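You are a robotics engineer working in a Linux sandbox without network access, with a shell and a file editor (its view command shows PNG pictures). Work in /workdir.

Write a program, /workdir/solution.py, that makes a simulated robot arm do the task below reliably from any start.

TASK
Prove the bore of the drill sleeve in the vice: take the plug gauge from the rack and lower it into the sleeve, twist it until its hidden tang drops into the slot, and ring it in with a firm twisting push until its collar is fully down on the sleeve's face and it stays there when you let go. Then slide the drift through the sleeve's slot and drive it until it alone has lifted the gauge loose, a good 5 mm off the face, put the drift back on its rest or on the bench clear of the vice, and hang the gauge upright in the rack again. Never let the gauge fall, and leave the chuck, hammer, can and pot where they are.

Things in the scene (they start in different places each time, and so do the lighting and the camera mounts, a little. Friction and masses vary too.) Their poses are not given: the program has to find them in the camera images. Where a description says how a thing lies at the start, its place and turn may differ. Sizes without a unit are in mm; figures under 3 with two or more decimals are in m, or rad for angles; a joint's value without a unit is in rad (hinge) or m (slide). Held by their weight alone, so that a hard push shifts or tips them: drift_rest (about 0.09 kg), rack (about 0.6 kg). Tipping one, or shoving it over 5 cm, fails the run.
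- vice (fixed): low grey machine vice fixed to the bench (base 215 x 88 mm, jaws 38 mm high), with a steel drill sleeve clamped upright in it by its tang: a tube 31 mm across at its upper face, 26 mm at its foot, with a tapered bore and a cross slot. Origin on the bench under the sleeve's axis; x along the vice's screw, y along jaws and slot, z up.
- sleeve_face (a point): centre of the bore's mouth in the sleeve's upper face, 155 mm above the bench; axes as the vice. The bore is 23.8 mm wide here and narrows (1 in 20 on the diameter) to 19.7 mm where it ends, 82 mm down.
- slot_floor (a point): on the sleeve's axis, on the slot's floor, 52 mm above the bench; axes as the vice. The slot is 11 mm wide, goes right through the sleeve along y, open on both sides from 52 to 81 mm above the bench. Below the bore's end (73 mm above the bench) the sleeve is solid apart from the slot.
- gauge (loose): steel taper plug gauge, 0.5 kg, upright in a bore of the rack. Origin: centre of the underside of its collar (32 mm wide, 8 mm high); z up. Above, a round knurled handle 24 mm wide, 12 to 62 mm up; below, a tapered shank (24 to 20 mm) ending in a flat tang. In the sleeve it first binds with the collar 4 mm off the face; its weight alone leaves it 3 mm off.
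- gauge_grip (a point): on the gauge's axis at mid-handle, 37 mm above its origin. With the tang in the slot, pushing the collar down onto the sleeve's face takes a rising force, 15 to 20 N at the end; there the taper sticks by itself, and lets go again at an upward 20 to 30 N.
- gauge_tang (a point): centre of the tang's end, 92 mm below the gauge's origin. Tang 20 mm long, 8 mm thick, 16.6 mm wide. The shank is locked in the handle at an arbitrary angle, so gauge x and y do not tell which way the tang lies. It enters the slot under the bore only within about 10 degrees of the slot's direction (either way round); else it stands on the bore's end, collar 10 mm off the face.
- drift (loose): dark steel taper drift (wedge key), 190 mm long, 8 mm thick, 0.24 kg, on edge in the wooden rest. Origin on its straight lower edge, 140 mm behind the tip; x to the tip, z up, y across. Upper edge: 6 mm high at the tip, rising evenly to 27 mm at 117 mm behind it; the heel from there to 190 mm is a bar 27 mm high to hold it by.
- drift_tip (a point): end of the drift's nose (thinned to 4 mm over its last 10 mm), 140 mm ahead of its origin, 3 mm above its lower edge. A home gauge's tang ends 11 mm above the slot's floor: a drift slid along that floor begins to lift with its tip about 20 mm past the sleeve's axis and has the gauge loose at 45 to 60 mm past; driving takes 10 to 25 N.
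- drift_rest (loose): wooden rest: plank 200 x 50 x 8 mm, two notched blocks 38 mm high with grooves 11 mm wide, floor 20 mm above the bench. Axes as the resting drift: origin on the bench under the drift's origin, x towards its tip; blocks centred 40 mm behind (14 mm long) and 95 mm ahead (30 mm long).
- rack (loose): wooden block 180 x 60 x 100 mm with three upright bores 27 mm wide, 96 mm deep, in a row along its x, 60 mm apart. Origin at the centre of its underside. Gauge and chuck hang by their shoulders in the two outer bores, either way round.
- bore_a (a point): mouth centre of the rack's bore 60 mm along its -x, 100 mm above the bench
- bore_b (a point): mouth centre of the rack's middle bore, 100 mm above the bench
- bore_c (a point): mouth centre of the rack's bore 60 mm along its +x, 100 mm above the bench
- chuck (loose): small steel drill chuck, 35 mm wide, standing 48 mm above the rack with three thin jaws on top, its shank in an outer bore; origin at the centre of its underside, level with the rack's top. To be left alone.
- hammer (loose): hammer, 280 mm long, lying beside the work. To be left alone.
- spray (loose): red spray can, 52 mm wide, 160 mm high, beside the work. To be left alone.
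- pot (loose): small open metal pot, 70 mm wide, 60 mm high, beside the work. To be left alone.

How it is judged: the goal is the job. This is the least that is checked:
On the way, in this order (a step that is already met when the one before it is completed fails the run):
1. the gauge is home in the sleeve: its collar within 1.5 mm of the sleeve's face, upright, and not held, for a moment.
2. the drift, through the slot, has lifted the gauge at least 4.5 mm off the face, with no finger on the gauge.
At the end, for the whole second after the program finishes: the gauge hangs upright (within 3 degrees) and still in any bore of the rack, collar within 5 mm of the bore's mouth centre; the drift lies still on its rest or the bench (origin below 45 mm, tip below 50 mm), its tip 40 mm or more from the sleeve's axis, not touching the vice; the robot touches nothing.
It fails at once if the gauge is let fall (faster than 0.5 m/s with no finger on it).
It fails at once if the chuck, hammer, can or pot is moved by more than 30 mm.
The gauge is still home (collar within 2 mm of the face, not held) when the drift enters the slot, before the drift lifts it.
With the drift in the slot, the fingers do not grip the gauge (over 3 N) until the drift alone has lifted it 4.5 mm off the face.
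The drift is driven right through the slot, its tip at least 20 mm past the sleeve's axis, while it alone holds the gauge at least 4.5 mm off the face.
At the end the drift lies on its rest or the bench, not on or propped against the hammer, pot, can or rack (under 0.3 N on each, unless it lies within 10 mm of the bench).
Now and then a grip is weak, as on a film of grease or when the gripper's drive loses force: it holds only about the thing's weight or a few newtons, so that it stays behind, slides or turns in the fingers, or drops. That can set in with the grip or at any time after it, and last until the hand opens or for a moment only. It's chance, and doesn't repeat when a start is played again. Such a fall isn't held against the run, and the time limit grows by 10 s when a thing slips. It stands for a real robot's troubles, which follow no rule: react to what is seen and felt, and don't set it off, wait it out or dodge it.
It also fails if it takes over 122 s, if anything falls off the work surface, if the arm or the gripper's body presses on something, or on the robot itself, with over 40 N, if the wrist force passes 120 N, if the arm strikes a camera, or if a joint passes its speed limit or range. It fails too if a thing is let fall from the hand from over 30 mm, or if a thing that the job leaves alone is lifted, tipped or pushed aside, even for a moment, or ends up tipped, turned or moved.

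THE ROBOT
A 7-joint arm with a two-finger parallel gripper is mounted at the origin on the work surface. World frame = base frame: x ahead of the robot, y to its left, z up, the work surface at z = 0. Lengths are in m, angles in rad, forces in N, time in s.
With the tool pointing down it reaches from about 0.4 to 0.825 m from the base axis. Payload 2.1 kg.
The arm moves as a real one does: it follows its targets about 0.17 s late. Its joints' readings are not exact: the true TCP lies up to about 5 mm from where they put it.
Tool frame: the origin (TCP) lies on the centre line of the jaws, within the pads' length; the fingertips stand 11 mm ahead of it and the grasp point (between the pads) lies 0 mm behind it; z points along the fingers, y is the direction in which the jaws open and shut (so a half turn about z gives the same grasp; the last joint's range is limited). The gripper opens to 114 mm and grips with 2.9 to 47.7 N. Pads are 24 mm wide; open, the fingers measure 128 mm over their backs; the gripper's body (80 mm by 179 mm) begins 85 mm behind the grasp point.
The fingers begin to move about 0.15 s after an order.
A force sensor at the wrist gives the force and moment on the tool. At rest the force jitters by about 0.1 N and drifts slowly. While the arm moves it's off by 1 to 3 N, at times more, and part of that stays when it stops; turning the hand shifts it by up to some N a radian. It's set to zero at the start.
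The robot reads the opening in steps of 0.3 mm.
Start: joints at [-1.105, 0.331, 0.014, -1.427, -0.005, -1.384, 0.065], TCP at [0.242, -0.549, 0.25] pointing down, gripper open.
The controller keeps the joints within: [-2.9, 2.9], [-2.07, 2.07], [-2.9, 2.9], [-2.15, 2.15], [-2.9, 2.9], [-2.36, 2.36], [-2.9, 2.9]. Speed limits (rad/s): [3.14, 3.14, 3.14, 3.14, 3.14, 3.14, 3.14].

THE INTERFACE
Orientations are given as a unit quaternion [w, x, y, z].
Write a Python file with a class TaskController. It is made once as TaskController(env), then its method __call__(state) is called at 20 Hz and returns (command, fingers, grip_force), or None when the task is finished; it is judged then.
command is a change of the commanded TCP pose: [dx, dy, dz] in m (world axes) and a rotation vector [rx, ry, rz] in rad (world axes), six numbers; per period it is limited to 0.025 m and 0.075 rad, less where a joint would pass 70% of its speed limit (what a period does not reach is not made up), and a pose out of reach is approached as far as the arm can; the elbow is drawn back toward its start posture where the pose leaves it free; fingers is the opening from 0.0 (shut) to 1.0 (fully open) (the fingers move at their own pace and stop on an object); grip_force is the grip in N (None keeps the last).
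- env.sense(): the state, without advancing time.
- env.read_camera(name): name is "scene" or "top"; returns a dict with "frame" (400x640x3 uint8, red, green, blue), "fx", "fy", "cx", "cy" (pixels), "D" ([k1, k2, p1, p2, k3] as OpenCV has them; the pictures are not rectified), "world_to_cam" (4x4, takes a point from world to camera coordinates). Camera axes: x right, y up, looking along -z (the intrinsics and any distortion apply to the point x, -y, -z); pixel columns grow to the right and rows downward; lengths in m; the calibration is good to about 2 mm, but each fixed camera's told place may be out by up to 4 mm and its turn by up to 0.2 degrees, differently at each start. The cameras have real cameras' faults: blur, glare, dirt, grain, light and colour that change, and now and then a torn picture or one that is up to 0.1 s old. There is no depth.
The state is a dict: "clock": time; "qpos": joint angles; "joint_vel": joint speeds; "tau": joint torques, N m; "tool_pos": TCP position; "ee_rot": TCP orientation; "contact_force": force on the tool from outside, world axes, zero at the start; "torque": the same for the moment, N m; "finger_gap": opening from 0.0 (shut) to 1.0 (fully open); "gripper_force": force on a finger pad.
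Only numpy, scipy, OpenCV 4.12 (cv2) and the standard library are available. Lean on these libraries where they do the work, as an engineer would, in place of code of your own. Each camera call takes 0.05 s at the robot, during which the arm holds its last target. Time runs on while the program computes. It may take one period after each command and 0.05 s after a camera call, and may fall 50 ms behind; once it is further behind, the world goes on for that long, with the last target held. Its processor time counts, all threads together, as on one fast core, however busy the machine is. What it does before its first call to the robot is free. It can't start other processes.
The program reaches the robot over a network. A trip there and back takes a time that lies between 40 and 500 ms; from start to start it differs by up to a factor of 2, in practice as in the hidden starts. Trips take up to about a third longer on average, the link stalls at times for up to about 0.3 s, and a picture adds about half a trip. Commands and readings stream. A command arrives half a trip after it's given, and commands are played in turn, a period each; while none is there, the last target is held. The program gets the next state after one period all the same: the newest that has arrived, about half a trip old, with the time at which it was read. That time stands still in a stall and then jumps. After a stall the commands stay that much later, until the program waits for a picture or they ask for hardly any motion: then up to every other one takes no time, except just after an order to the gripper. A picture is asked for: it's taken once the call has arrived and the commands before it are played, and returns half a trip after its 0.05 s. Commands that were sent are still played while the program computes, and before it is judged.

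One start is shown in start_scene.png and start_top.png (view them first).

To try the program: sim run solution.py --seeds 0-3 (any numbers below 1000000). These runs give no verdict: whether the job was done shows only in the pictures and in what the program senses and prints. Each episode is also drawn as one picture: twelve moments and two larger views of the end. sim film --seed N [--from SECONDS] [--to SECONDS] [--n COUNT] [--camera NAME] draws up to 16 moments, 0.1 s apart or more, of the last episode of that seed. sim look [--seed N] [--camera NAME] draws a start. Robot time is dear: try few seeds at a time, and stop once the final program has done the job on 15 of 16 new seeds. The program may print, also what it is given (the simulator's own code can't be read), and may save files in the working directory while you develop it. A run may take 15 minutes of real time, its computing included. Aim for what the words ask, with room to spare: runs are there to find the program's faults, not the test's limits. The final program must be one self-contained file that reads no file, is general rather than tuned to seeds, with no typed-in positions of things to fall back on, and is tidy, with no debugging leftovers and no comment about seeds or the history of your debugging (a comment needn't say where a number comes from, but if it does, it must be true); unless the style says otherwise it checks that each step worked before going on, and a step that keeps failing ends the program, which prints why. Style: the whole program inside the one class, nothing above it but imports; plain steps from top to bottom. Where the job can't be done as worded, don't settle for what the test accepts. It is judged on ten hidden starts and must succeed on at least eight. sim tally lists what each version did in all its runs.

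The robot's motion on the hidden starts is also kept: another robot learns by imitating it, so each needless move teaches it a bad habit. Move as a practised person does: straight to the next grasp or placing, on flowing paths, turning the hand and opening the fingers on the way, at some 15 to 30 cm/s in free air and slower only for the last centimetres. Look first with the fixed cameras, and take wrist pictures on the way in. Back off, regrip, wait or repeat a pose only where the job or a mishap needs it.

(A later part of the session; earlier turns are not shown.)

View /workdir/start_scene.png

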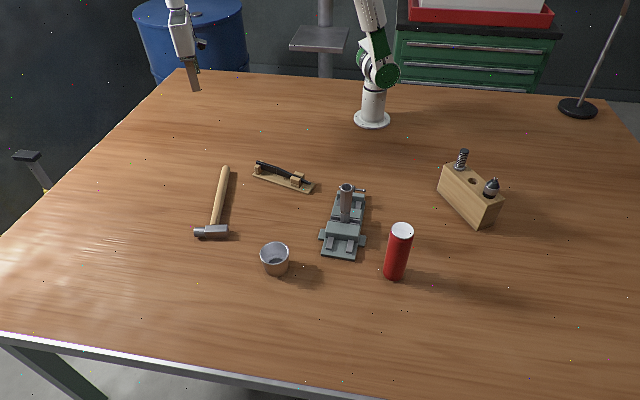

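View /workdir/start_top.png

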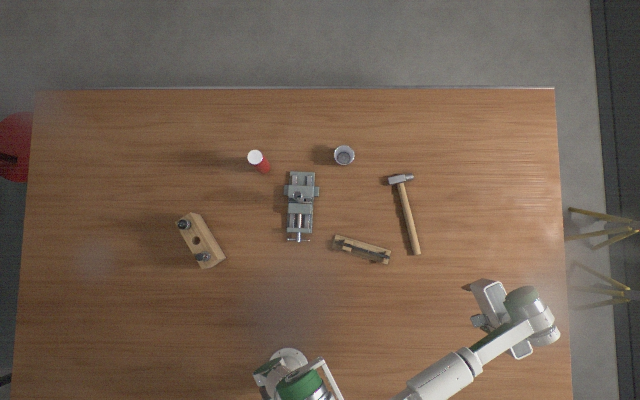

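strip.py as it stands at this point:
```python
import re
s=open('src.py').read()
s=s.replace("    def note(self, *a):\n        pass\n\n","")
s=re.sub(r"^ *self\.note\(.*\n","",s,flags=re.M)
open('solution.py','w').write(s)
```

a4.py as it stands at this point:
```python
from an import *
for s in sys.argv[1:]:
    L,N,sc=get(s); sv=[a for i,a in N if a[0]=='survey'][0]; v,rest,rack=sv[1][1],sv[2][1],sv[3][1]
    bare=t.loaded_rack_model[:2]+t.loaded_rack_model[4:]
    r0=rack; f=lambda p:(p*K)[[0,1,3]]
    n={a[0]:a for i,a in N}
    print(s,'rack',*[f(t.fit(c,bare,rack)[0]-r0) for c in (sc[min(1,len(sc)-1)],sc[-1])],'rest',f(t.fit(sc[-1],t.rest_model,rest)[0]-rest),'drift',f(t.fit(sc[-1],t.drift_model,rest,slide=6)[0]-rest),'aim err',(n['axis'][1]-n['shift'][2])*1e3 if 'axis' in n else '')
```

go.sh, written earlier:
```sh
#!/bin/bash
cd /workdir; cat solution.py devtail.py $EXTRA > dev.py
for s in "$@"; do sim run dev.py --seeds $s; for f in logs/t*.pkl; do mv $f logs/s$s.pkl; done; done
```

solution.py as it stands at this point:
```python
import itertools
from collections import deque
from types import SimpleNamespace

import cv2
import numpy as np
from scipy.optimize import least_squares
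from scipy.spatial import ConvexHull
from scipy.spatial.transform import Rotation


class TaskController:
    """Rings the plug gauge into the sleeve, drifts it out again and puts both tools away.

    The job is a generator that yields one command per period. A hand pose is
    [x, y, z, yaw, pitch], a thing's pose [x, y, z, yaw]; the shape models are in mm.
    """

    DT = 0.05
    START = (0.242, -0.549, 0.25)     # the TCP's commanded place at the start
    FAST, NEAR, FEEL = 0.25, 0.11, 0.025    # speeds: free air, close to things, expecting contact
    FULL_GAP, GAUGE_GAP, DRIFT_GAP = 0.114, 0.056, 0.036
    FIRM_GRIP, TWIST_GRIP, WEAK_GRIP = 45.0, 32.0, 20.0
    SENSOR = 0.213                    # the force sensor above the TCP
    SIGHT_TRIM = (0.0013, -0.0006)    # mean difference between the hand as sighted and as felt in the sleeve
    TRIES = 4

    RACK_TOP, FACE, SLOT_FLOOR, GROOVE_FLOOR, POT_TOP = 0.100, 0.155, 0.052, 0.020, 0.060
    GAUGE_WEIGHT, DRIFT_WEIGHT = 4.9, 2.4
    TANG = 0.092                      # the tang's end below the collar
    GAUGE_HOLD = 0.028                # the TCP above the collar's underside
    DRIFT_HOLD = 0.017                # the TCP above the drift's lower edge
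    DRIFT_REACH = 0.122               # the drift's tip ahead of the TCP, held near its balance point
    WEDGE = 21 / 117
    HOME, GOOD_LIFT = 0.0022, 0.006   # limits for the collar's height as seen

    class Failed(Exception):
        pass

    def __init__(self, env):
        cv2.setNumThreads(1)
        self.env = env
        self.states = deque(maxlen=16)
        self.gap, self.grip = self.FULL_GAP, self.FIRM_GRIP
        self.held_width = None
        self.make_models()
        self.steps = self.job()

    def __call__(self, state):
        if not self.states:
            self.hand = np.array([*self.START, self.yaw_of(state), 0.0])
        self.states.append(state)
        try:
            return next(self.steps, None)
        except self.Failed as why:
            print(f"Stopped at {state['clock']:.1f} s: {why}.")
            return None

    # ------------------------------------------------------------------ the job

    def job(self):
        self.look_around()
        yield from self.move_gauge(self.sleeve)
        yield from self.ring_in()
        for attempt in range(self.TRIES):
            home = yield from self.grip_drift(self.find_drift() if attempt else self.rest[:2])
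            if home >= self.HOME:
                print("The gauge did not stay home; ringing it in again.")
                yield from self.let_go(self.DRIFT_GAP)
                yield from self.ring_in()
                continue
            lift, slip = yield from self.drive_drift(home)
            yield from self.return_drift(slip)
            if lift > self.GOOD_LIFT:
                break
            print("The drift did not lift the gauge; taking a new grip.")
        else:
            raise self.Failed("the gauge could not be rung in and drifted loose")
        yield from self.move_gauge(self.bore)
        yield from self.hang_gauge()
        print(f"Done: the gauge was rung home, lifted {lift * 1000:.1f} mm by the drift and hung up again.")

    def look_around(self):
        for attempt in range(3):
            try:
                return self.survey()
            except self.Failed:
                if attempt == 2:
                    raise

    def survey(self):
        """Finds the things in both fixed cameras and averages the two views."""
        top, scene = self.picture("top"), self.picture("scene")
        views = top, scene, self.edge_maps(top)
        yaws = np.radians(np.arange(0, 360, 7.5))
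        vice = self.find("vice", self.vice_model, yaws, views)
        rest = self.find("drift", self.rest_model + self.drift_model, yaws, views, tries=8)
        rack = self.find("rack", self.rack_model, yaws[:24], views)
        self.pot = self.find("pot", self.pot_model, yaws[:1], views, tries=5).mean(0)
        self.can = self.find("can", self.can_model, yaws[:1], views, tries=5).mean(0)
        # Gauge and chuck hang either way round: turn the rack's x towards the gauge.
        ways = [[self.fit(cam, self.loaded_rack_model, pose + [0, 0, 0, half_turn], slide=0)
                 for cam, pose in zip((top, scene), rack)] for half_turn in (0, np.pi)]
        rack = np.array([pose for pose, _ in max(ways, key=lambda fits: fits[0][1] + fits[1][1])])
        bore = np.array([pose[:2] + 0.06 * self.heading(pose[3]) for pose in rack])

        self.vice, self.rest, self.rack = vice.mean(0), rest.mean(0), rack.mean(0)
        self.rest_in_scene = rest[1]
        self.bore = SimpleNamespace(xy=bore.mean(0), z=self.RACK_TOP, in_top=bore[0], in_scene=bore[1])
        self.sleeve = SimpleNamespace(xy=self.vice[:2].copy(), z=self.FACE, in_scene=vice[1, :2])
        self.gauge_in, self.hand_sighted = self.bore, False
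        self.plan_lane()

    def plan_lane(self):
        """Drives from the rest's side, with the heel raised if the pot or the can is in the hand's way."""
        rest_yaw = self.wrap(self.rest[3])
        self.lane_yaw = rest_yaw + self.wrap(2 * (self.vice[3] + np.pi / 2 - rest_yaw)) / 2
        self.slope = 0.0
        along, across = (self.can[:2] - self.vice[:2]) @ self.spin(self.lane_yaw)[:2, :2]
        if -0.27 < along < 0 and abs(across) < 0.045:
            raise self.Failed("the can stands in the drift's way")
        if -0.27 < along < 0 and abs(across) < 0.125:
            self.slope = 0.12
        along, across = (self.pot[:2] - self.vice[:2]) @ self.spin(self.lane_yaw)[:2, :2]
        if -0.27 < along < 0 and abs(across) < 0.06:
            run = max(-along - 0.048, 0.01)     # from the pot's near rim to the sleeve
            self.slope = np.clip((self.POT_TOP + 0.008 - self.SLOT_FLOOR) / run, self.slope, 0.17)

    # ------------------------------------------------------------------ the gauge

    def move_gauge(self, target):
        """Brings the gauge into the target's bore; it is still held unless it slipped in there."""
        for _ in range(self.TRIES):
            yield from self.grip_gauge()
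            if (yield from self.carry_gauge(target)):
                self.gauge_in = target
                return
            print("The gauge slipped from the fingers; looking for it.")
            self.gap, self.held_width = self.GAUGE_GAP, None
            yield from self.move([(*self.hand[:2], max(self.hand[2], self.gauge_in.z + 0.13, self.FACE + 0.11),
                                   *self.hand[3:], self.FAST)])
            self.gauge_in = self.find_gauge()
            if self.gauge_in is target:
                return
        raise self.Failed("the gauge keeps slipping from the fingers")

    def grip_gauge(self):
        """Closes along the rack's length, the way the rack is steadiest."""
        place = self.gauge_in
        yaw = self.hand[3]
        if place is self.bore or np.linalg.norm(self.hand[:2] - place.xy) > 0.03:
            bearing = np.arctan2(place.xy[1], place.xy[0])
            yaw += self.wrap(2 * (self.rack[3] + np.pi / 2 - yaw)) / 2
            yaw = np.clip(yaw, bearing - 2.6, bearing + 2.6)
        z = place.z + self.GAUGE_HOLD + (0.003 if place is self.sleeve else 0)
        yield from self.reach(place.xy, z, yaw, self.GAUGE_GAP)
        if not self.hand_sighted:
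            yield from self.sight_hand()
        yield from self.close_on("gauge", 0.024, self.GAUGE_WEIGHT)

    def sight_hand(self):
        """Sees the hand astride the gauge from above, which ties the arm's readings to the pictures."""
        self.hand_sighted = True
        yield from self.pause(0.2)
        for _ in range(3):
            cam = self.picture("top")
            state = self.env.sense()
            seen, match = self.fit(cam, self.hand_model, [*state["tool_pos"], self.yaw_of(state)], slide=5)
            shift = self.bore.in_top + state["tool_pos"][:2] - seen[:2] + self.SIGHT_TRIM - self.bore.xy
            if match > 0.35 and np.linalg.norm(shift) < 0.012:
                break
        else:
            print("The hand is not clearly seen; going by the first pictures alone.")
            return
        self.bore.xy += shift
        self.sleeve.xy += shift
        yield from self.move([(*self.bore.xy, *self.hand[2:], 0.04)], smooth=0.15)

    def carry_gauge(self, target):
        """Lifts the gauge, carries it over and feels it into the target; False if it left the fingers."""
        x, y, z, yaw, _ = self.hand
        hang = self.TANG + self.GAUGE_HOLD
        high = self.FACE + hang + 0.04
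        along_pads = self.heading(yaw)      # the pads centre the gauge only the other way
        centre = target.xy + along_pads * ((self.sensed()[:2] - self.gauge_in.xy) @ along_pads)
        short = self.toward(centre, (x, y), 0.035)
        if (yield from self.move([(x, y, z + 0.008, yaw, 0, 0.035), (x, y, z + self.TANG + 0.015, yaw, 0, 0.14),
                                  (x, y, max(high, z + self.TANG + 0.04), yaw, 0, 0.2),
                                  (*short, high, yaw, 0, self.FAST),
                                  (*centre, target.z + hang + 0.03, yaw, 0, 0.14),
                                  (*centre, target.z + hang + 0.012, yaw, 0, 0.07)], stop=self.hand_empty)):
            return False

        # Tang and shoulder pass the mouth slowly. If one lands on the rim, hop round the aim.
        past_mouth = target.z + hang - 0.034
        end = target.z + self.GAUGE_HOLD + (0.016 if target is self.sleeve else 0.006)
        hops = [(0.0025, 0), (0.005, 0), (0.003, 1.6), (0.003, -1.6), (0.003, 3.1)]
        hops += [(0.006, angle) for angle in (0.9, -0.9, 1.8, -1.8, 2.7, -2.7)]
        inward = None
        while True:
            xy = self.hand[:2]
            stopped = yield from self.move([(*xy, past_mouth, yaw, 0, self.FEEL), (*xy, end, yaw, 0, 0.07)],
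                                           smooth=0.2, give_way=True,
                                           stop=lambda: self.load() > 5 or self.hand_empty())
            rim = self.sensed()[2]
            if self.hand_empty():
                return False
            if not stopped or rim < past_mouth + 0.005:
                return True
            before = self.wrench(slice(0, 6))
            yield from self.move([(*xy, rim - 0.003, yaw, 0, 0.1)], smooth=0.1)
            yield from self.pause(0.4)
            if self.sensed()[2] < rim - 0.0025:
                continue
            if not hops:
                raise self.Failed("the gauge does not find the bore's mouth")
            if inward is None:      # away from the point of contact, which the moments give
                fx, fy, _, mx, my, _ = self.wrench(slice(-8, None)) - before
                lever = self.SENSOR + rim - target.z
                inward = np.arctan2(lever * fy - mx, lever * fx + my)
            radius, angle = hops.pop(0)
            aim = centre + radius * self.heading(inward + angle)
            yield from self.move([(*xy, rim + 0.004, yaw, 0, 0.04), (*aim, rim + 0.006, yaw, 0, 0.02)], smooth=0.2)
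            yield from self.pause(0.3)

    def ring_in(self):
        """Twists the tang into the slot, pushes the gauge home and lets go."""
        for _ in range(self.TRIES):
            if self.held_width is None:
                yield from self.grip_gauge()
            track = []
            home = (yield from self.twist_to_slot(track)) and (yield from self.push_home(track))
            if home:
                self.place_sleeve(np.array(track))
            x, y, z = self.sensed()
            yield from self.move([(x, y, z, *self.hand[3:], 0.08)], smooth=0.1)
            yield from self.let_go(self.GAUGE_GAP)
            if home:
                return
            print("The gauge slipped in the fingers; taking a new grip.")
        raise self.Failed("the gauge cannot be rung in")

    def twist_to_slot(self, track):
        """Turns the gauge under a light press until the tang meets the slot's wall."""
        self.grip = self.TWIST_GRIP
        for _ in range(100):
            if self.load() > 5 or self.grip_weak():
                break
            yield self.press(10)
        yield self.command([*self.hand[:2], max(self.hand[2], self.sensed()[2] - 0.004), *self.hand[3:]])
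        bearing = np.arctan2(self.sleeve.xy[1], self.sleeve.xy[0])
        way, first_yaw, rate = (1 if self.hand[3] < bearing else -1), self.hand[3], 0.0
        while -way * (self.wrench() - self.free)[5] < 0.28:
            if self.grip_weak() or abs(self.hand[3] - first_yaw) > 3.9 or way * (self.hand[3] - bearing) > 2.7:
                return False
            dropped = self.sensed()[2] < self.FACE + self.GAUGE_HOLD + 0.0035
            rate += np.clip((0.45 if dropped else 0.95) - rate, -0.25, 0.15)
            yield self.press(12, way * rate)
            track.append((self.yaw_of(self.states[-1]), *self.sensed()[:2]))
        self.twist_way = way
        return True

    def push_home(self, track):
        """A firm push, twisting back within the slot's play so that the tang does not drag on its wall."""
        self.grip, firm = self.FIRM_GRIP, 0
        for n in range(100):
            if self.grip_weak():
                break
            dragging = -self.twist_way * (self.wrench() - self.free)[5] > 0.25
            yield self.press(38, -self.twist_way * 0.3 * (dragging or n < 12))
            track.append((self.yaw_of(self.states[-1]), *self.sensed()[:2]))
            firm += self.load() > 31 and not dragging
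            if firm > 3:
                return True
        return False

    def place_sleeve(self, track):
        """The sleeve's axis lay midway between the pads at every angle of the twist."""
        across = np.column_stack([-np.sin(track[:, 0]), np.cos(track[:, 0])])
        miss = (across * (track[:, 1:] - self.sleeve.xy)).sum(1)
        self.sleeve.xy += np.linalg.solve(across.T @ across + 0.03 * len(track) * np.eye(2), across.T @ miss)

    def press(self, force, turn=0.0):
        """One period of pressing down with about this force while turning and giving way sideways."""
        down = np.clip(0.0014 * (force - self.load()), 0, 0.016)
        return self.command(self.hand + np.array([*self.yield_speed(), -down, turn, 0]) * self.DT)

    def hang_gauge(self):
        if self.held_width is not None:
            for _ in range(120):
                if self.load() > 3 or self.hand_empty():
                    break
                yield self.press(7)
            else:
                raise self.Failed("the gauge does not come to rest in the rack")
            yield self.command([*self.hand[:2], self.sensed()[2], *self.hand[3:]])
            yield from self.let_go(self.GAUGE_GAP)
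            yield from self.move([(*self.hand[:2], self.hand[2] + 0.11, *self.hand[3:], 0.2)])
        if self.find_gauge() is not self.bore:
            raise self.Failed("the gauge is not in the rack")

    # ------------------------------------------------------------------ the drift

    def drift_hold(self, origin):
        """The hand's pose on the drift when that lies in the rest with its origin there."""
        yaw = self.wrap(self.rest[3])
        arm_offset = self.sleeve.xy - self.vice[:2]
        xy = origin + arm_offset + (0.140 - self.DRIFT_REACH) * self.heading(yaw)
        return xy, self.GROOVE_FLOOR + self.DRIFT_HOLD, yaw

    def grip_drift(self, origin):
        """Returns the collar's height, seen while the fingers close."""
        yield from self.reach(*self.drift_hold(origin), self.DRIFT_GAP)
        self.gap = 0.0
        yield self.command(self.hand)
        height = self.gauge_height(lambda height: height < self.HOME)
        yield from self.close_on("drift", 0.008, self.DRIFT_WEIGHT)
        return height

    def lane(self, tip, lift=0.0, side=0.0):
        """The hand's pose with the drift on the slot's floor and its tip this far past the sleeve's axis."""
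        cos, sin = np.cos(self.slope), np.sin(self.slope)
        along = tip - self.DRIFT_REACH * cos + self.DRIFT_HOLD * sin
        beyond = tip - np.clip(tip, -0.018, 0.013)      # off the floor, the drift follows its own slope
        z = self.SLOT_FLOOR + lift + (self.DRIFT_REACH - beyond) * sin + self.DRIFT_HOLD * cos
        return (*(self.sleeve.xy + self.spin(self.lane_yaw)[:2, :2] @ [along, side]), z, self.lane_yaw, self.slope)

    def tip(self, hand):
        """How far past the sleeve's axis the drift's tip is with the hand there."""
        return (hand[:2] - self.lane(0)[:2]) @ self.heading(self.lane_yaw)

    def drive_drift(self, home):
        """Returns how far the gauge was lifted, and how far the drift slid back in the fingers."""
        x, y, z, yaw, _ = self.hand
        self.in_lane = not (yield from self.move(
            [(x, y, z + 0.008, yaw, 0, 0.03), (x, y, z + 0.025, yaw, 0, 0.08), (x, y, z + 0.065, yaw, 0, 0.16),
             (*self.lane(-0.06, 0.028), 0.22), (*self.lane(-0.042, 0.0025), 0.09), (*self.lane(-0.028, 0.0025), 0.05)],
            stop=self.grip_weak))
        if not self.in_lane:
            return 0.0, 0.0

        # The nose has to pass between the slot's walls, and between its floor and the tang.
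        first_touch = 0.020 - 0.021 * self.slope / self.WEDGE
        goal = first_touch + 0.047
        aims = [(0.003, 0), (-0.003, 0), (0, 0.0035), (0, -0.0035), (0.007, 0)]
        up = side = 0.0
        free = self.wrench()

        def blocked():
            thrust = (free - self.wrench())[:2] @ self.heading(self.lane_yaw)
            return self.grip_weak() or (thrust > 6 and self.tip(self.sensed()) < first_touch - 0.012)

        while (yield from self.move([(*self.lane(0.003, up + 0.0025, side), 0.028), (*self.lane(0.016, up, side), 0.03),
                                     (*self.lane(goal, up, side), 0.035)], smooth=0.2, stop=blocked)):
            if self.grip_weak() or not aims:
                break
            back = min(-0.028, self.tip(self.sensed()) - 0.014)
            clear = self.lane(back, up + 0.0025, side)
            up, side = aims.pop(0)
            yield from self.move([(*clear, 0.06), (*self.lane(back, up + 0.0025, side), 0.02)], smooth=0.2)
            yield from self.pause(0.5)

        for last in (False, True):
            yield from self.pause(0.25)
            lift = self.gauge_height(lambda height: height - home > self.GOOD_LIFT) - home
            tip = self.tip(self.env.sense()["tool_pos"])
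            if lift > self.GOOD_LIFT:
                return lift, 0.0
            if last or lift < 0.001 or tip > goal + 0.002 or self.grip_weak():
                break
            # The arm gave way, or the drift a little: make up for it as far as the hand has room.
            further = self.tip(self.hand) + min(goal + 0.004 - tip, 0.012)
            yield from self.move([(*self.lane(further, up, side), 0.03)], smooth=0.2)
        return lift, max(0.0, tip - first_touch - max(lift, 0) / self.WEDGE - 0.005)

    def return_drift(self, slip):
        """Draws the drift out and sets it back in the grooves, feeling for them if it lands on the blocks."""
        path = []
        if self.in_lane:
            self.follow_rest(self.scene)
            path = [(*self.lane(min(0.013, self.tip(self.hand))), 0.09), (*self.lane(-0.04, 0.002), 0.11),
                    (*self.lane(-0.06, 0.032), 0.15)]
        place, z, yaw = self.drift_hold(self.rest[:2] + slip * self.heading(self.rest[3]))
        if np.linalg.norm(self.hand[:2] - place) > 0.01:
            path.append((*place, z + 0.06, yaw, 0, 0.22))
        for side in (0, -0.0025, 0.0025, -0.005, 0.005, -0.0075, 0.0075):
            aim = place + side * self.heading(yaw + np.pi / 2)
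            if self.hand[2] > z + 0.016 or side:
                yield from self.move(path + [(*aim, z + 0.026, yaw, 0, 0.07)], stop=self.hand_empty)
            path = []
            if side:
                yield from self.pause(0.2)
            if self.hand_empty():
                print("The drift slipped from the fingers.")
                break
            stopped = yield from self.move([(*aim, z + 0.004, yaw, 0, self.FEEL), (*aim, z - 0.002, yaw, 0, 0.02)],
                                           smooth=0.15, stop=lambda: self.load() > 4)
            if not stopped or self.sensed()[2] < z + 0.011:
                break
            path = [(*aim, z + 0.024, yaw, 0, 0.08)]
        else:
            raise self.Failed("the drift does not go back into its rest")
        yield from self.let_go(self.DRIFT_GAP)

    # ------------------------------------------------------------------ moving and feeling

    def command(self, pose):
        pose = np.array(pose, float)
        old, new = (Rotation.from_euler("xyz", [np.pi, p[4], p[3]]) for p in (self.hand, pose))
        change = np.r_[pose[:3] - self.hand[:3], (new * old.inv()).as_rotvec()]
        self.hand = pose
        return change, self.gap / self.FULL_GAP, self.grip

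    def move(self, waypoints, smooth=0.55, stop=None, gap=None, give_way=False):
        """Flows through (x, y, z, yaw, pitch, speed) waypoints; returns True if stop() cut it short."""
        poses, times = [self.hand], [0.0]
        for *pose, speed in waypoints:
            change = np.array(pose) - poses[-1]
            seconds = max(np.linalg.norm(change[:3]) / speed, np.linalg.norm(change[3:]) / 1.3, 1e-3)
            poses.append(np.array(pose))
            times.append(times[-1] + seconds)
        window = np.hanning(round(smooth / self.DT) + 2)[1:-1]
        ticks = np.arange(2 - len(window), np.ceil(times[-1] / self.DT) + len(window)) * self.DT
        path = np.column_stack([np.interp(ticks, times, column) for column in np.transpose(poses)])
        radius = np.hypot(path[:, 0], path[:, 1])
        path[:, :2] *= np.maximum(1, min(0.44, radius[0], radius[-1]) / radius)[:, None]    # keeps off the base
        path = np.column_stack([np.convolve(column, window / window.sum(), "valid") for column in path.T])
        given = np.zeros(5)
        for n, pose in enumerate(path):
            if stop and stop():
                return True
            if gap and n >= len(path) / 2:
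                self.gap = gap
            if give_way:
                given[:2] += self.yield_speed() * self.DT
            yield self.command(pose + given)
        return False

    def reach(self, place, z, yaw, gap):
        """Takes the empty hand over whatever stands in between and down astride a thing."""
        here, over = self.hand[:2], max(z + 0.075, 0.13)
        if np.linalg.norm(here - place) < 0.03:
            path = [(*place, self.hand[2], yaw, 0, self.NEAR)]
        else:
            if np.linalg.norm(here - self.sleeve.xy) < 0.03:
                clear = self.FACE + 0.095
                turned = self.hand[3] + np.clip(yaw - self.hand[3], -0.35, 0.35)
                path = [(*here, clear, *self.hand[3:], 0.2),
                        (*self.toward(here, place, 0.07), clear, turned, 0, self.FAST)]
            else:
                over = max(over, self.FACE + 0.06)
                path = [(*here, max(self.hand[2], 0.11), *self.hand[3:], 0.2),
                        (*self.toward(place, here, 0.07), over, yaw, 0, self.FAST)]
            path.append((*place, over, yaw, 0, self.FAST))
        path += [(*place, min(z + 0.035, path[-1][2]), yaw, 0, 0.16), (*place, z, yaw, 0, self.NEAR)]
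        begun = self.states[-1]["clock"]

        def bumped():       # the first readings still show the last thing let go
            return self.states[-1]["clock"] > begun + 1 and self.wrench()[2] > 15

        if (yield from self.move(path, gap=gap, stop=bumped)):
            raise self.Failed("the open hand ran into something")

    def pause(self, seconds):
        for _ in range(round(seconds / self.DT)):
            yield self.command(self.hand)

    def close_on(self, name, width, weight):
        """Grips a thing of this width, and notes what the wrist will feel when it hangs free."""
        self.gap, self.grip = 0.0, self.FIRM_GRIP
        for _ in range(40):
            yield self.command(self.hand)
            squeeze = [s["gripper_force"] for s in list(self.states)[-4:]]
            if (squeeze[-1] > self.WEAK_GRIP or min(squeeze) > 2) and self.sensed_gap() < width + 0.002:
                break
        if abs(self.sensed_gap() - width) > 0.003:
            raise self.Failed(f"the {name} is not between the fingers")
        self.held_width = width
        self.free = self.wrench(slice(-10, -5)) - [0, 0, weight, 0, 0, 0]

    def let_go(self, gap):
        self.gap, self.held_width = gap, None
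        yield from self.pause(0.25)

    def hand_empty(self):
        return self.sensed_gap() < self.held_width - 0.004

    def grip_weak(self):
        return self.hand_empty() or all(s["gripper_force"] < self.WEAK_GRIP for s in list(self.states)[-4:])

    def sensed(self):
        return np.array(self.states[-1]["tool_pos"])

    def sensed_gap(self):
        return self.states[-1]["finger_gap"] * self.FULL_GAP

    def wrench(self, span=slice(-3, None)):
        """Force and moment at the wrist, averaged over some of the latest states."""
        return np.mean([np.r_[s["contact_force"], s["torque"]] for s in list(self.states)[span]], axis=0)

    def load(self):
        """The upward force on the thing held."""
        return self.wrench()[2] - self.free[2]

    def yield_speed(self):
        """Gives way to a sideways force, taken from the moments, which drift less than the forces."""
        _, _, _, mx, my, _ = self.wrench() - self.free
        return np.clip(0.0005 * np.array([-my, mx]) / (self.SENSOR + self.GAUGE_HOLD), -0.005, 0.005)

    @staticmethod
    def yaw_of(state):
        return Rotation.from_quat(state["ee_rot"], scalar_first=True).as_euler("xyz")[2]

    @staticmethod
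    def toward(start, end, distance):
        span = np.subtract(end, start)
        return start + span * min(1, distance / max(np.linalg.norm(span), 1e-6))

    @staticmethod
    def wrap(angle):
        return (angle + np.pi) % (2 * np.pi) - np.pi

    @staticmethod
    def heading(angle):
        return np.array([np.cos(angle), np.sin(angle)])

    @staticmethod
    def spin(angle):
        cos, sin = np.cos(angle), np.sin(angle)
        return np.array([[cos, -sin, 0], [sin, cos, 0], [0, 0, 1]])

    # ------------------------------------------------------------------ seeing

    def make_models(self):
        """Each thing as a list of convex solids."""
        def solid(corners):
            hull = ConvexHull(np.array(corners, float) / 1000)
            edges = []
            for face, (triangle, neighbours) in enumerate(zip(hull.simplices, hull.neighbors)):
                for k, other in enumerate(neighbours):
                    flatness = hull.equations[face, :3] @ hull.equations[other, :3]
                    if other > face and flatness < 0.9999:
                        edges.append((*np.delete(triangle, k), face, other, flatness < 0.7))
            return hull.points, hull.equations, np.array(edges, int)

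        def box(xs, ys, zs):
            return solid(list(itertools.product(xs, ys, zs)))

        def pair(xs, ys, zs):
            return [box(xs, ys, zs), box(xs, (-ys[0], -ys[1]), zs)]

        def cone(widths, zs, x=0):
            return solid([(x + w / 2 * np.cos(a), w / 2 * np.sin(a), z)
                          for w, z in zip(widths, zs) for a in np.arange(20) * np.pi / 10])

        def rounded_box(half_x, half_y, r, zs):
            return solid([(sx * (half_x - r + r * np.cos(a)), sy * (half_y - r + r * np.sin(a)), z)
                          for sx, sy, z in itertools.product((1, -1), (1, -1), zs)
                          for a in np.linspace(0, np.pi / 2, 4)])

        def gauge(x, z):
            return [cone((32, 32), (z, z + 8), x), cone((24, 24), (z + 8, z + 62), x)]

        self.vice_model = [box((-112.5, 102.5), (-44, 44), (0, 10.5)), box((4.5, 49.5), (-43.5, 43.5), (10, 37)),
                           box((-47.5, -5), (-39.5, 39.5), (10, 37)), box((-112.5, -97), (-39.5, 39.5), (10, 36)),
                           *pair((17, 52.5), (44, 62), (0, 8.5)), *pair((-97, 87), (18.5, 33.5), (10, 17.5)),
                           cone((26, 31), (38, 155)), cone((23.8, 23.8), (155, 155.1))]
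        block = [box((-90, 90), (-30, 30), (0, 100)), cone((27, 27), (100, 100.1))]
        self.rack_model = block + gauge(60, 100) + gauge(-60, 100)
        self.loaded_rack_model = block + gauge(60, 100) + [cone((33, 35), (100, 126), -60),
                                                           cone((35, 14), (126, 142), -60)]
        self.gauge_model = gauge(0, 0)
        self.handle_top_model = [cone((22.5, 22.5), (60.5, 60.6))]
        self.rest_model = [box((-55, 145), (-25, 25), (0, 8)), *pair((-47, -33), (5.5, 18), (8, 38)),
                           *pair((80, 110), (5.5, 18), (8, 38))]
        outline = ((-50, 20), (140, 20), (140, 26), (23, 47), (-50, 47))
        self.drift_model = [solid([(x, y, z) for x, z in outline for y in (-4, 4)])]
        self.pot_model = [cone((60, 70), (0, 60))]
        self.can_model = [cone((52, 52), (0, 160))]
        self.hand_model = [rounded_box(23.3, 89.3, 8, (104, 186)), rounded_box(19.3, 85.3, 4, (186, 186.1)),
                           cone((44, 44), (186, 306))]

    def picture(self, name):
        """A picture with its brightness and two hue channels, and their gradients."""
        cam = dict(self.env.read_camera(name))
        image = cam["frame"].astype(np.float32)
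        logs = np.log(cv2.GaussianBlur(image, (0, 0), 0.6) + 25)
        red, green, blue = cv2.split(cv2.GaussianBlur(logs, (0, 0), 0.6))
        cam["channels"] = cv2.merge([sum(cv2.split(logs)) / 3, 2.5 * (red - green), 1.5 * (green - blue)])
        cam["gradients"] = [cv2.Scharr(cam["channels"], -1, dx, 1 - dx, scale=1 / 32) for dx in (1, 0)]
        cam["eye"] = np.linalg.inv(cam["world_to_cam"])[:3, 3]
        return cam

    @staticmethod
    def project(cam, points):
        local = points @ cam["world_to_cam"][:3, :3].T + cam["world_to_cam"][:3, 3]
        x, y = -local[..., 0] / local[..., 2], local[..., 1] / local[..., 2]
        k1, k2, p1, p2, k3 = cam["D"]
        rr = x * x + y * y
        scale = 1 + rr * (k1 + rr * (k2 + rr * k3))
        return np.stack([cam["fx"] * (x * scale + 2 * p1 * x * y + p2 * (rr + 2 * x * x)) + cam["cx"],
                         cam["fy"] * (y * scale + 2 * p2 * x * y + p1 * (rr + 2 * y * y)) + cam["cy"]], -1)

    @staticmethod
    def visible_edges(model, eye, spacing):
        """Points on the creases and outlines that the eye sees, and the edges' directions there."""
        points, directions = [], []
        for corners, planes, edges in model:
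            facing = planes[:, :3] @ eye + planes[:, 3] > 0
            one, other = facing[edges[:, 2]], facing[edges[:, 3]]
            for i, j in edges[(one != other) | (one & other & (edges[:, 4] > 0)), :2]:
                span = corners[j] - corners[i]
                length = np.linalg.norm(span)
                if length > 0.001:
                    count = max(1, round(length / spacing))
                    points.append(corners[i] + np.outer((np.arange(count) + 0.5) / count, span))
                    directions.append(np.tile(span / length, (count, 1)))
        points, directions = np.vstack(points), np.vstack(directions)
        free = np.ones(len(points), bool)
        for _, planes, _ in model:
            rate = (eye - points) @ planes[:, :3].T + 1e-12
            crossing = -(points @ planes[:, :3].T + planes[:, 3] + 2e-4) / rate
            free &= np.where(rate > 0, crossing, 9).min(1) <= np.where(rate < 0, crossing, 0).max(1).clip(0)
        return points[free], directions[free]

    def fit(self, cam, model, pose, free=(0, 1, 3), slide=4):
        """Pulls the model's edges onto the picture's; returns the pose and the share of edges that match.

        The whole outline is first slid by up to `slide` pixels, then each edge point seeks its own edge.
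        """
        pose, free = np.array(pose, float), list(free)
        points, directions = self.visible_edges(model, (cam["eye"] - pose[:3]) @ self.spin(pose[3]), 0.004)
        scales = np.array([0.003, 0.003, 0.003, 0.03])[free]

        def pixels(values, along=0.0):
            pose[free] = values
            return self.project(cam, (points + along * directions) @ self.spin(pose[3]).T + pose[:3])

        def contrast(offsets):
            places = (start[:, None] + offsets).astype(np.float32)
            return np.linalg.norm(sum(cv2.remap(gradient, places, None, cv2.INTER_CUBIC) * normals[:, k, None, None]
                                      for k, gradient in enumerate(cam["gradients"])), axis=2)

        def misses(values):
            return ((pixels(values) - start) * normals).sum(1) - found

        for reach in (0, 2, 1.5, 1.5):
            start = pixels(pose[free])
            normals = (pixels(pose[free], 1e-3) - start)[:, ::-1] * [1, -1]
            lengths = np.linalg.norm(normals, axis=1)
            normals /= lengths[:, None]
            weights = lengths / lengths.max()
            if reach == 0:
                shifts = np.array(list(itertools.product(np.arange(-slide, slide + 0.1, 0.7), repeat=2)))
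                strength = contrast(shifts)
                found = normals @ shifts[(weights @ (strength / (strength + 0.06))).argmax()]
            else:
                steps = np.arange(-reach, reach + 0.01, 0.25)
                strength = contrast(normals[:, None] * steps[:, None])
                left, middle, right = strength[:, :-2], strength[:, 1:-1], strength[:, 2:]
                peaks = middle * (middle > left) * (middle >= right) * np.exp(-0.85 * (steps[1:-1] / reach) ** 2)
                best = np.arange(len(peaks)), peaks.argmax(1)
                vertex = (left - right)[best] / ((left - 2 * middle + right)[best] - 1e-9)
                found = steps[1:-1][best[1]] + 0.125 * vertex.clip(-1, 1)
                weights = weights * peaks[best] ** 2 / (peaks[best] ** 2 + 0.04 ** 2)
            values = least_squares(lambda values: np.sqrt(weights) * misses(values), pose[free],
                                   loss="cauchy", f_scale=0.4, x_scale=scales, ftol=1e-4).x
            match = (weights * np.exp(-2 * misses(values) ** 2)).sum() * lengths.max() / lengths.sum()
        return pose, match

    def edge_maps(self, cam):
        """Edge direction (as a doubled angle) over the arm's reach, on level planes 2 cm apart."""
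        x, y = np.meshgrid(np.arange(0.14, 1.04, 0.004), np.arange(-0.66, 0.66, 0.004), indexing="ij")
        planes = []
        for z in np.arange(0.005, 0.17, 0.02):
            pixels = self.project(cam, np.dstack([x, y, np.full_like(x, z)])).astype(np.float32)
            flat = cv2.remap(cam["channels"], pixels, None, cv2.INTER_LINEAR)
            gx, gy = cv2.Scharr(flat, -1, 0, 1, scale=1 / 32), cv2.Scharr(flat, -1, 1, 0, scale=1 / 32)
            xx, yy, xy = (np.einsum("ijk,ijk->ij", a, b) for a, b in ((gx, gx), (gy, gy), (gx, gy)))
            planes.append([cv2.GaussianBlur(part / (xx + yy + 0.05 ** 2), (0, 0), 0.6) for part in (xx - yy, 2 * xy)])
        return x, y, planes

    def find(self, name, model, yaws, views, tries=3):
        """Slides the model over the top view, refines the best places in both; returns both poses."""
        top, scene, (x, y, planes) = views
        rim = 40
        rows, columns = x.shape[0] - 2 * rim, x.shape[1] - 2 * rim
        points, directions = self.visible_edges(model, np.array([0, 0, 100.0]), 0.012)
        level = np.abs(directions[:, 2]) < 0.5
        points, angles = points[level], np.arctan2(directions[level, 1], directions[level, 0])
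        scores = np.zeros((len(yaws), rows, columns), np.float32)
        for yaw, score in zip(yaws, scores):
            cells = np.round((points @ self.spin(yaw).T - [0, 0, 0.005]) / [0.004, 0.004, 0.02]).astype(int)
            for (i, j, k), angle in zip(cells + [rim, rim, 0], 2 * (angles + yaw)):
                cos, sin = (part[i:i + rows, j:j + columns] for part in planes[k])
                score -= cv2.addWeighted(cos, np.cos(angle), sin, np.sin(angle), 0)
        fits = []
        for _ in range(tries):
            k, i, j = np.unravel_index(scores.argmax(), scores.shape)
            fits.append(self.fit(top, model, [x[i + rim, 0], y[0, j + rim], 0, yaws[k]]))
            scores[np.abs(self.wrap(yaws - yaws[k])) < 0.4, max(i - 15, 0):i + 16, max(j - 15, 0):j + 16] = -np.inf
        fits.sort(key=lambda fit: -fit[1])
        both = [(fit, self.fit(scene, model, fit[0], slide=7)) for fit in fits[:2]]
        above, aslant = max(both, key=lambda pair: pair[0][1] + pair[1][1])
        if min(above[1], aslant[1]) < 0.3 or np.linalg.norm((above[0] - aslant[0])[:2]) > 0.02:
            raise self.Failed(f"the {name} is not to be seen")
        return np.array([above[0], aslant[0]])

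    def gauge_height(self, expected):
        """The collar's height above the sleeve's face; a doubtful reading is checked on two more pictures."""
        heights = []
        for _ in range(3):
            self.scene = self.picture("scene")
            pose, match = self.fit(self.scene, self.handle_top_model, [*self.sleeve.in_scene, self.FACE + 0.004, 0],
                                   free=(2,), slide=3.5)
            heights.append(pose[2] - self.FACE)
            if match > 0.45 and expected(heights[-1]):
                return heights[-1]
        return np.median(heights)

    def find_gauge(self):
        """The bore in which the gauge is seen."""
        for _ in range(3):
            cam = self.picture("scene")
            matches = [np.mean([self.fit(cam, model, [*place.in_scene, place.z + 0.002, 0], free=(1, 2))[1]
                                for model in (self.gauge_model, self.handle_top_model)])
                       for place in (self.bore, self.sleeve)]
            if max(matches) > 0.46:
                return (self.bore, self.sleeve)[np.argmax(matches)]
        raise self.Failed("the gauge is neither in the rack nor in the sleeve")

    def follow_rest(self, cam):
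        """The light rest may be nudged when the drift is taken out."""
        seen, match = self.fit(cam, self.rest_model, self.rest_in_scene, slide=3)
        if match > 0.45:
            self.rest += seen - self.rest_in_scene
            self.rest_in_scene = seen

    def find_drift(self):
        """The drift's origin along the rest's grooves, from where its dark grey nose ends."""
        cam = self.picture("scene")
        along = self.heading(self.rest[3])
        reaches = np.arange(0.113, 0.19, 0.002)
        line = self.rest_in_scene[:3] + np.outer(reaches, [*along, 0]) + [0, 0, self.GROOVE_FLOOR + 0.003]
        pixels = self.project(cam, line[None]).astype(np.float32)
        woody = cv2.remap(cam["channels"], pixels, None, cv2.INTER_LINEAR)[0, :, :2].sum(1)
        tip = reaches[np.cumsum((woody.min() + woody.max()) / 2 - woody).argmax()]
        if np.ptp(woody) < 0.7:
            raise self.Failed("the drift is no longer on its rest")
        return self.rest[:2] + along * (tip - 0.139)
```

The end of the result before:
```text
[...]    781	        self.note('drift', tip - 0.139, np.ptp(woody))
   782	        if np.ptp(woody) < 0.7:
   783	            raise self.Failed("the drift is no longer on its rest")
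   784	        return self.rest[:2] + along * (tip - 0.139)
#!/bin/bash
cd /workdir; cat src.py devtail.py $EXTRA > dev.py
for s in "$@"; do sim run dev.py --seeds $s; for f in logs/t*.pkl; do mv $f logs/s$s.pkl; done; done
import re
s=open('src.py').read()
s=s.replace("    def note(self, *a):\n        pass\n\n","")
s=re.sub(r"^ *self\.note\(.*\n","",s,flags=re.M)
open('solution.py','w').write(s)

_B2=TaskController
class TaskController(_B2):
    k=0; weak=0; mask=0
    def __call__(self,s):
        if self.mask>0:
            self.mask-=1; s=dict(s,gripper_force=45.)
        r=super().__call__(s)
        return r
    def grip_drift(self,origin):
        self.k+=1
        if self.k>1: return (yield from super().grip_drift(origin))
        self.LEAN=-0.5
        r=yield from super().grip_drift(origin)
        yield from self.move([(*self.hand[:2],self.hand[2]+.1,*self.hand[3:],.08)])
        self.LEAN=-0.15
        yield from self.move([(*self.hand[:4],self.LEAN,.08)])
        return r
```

```bash
cd /workdir && python3 - <<'E'
s=open('src.py').read()
s=s.replace("""    LEAN = -0.15 ""","""    NOSE_CLEAR = 0.004                # the drift's nose above the slot's floor on the way in; the arm sags a little
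    LEAN = -0.15 """)
s=s.replace("""(*self.lane(-0.06, 0.028), 0.22), (*self.lane(-0.042, 0.0025), 0.09), (*self.lane(-0.028, 0.0025), 0.05)],
            stop=self.grip_weak))""","""(*self.lane(-0.06, 0.03), 0.22), (*self.lane(-0.042, self.NOSE_CLEAR), 0.09),
             (*self.lane(-0.028, self.NOSE_CLEAR), 0.05)], stop=self.grip_weak))""")
s=s.replace("self.lane(back, up + 0.0025)","self.lane(back, up + self.NOSE_CLEAR)")
s=s.replace("other_heights = 0.0, [0.004, -0.003]","other_heights = 0.0, [0.003, -0.003]")
s=s.replace('''print("The drift did not lift the gauge; taking a new grip.")''','''print("The drift slipped or did not lift the gauge; taking a new grip.")''')
open('src.py','w').write(s)
E
python3 strip.py; awk 'length>120{print FILENAME": "FNR}' solution.py; grep -n "note" solution.py; python3 -m pyflakes solution.py 2>&1 | head; EXTRA=faultC.py ./go.sh 104; python3 a4.py 104
```

```text
480:        """Grips a thing of this width, and notes what the wrist will feel when it hangs free."""
seed 104: ran (66.48 s, 2.05 s of it while the program computed)
  peaks (forces smoothed over 0.04 s; joint_speed as a share of its limit): {'wrist_N': 33.72, 'joint_speed': 0.66}
  printed:
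    7.7 sight 0.6046 [-0.0051  0.0021  0.    ] [-0.0018 -0.0015 -0.0018]
    7.7 shift [ 0.002  -0.0023] [ 0.5661 -0.07  ]
    8.8 gripped [ 0.8708  0.1436  3.9926 -0.0063 -0.0768  0.0036] [ 0.0012 -0.0011 -0.0004]
    12.8 hover [ 0.371  -0.0947  0.4892 -0.0516 -0.0345 -0.0024] [ 0.5667 -0.071   0.2941] [ 0.5663 -0.0712  0.287  -1.4202  0.    ]
    16.1 stand [ 0.5666 -0.072   0.1947] [ 0.4454 -0.7881  5.5372 -0.2556 -0.1538  0.0037]
    18.5 caught [ 0.5678 -0.0706  0.1853] 1.97
    19.5 home [ 0.5692 -0.0698  0.1842] [-7.2592  3.3491 35.7749  0.5407  1.4652 -0.0127]
    19.5 axis [ 0.5666 -0.0708] [ 0.0026 -0.0031]
    22.7 height -0.0002 0.788
    29.3 blocked -0.0223 [-2.1199 -6.5981  1.148  -1.603   0.5839  0.0911]
    32.1 blocked -0.02 [-1.9372 -7.3276  1.3185 -1.7182  0.491   0.0293]
    34.6 blocked -0.0275 [-2.0765 -6.2543  0.7099 -1.6127  0.5547  0.0892]
    35.6 height -0.0003 0.7671
    35.6 height -0.0002 0.775
    35.6 height -0.0002 0.7742
    35.6 lift -0.0 -0.0415 0.069
    35.6 rest 0.5687 [-0.0002 -0.0006  0.      0.0035]
    39.9 driftdown True 0.0383 [-0.0039  1.5779  4.2167  0.8315 -0.0697 -0.007 ]
    The drift slipped or did not lift the gauge; taking a new grip.
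    41.0 drift -0.002 1.1327763
    41.9 height -0.0002 0.7689
    48.1 height 0.0077 0.6231
    48.1 lift 0.0079 0.07 0.069
    48.1 rest 0.5353 [-0.0009 -0.0078  0.     -0.0071]
    52.3 driftdown False 0.0038 [ 0.0762  0.1736  0.1637 -0.0879  0.0136  0.0044]
    55.8 gripped [-0.1998 -0.0374  5.412   0.0139 -0.2398 -0.0046] [-0.0002 -0.     -0.001 ]
    59.8 hover [-0.364   0.5251  0.465   0.0226 -0.0074  0.0048] [0.4528 0.3509 0.2372] [0.4526 0.3517 0.232  1.7214 0.    ]
    63.4 hung [0.4525 0.3516 0.1302] [-0.2219  0.184   4.6631  0.0579  0.051  -0.0026]
    64.8 where [0.7601 0.2413]
    Done: the gauge was rung home, lifted 7.9 mm by the drift and hung up again.
seed 104 drawn, picture: /workdir/pics/film_46_104.png
1 run
104 rack [-2.5 -0.2 -0. ] [-2.3 -0.3 -0. ] rest [-1.  -9.  -0.1] drift [-0.2 -7.7  0.1] aim err [ 0.5 -0.8]
```

View /workdir/pics/film_46_104.png

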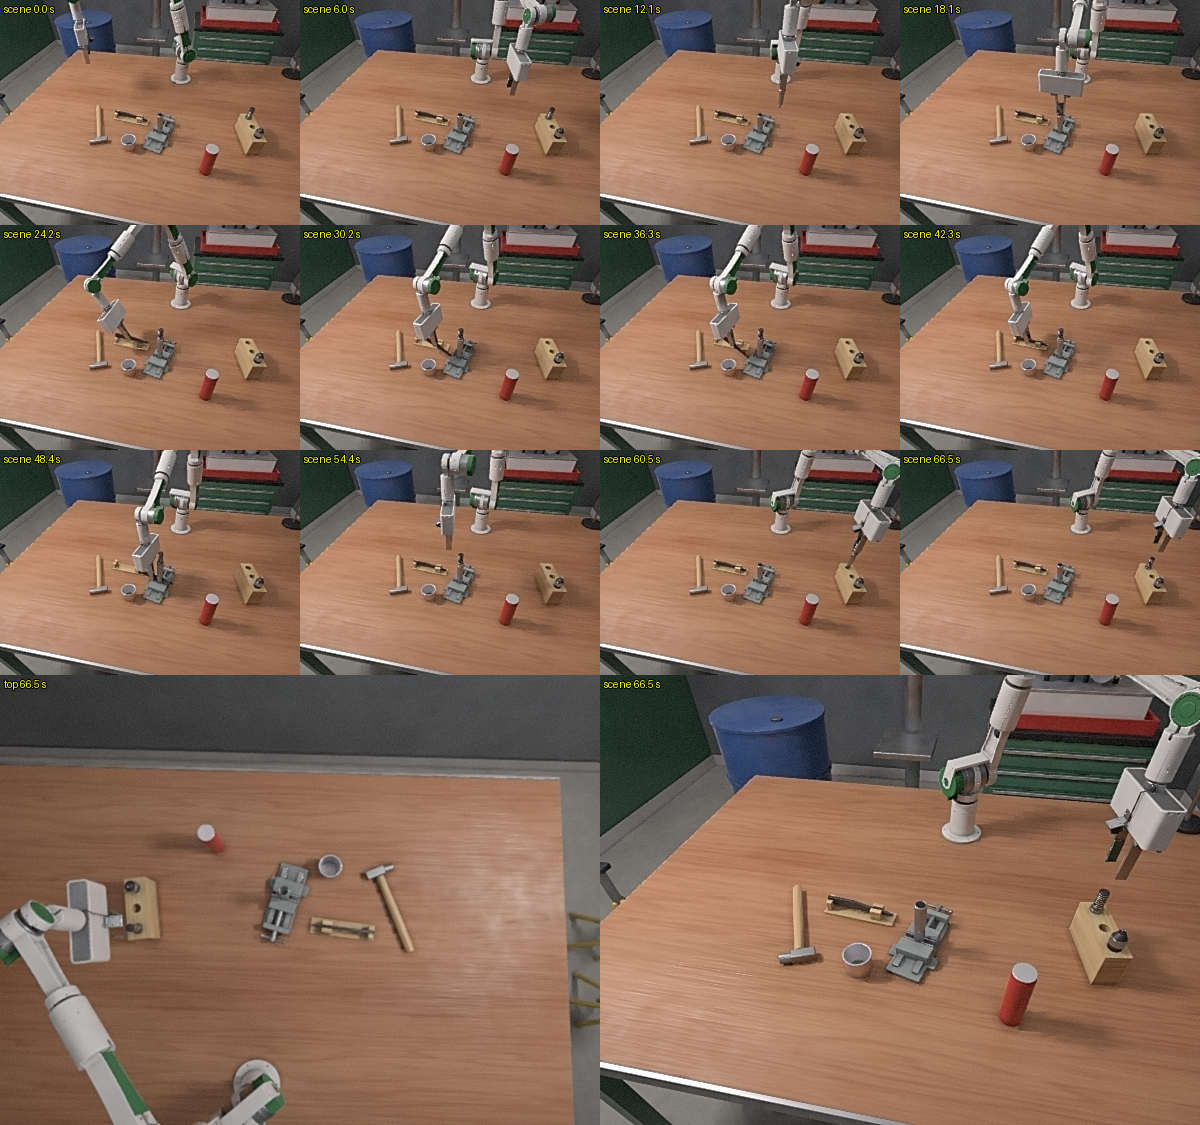

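```bash
cd /workdir && python3 - <<'E'
s=open('src.py').read()
s=s.replace("""            radius, angle = hops.pop(0)
""","""            print("The gauge met the bore's rim; shifting the aim.")
            radius, angle = hops.pop(0)
""")
s=s.replace("""            back = min(-0.028,""","""            print("The drift's nose is blocked; backing off.")
            back = min(-0.028,""")
s=s.replace("""            aim = place + side *""","""            print("The drift came down beside the grooves; shifting the aim.")
            aim = place + side *""")
open('src.py','w').write(s)
E
python3 strip.py; awk 'length>120{print FILENAME": "FNR}' solution.py; sim run solution.py --seeds 200-203
```

```text
seed 200: ran (48.16 s, 1.59 s of it while the program computed)
  peaks (forces smoothed over 0.04 s; joint_speed as a share of its limit): {'wrist_N': 33.83, 'joint_speed': 0.42}
  printed:
    Done: the gauge was rung home, lifted 5.5 mm by the drift and hung up again.
seed 201: ran (46.23 s, 1.62 s of it while the program computed)
  peaks (forces smoothed over 0.04 s; joint_speed as a share of its limit): {'wrist_N': 34.27, 'joint_speed': 0.52}
  printed:
    Done: the gauge was rung home, lifted 6.0 mm by the drift and hung up again.
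seed 202: ran (108.14 s, 1.6 s of it while the program computed)
  peaks (forces smoothed over 0.04 s; joint_speed as a share of its limit): {'wrist_N': 36.28, 'joint_speed': 0.72}
  printed:
    The drift's nose is blocked; backing off.
    The drift's nose is blocked; backing off.
    The drift's nose is blocked; backing off.
    The drift slipped or did not lift the gauge; taking a new grip.
    The drift's nose is blocked; backing off.
    The drift's nose is blocked; backing off.
    The drift's nose is blocked; backing off.
    The drift slipped or did not lift the gauge; taking a new grip.
    The drift's nose is blocked; backing off.
    The drift's nose is blocked; backing off.
    The drift's nose is blocked; backing off.
    The drift slipped or did not lift the gauge; taking a new grip.
    The drift's nose is blocked; backing off.
    The drift's nose is blocked; backing off.
    The drift's nose is blocked; backing off.
    The drift slipped or did not lift the gauge; taking a new grip.
    Stopped at 106.6 s: the gauge could not be rung in and drifted loose.
seed 203: ran (48.01 s, 1.82 s of it while the program computed)
  peaks (forces smoothed over 0.04 s; joint_speed as a share of its limit): {'wrist_N': 38.44, 'joint_speed': 0.61}
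  printed:
    Done: the gauge was rung home, lifted 7.3 mm by the drift and hung up again.
seed 200 drawn, picture: /workdir/pics/film_50_200.png
seed 201 drawn, picture: /workdir/pics/film_50_201.png
seed 202 drawn, picture: /workdir/pics/film_50_202.png
seed 203 drawn, picture: /workdir/pics/film_50_203.png
4 run
```

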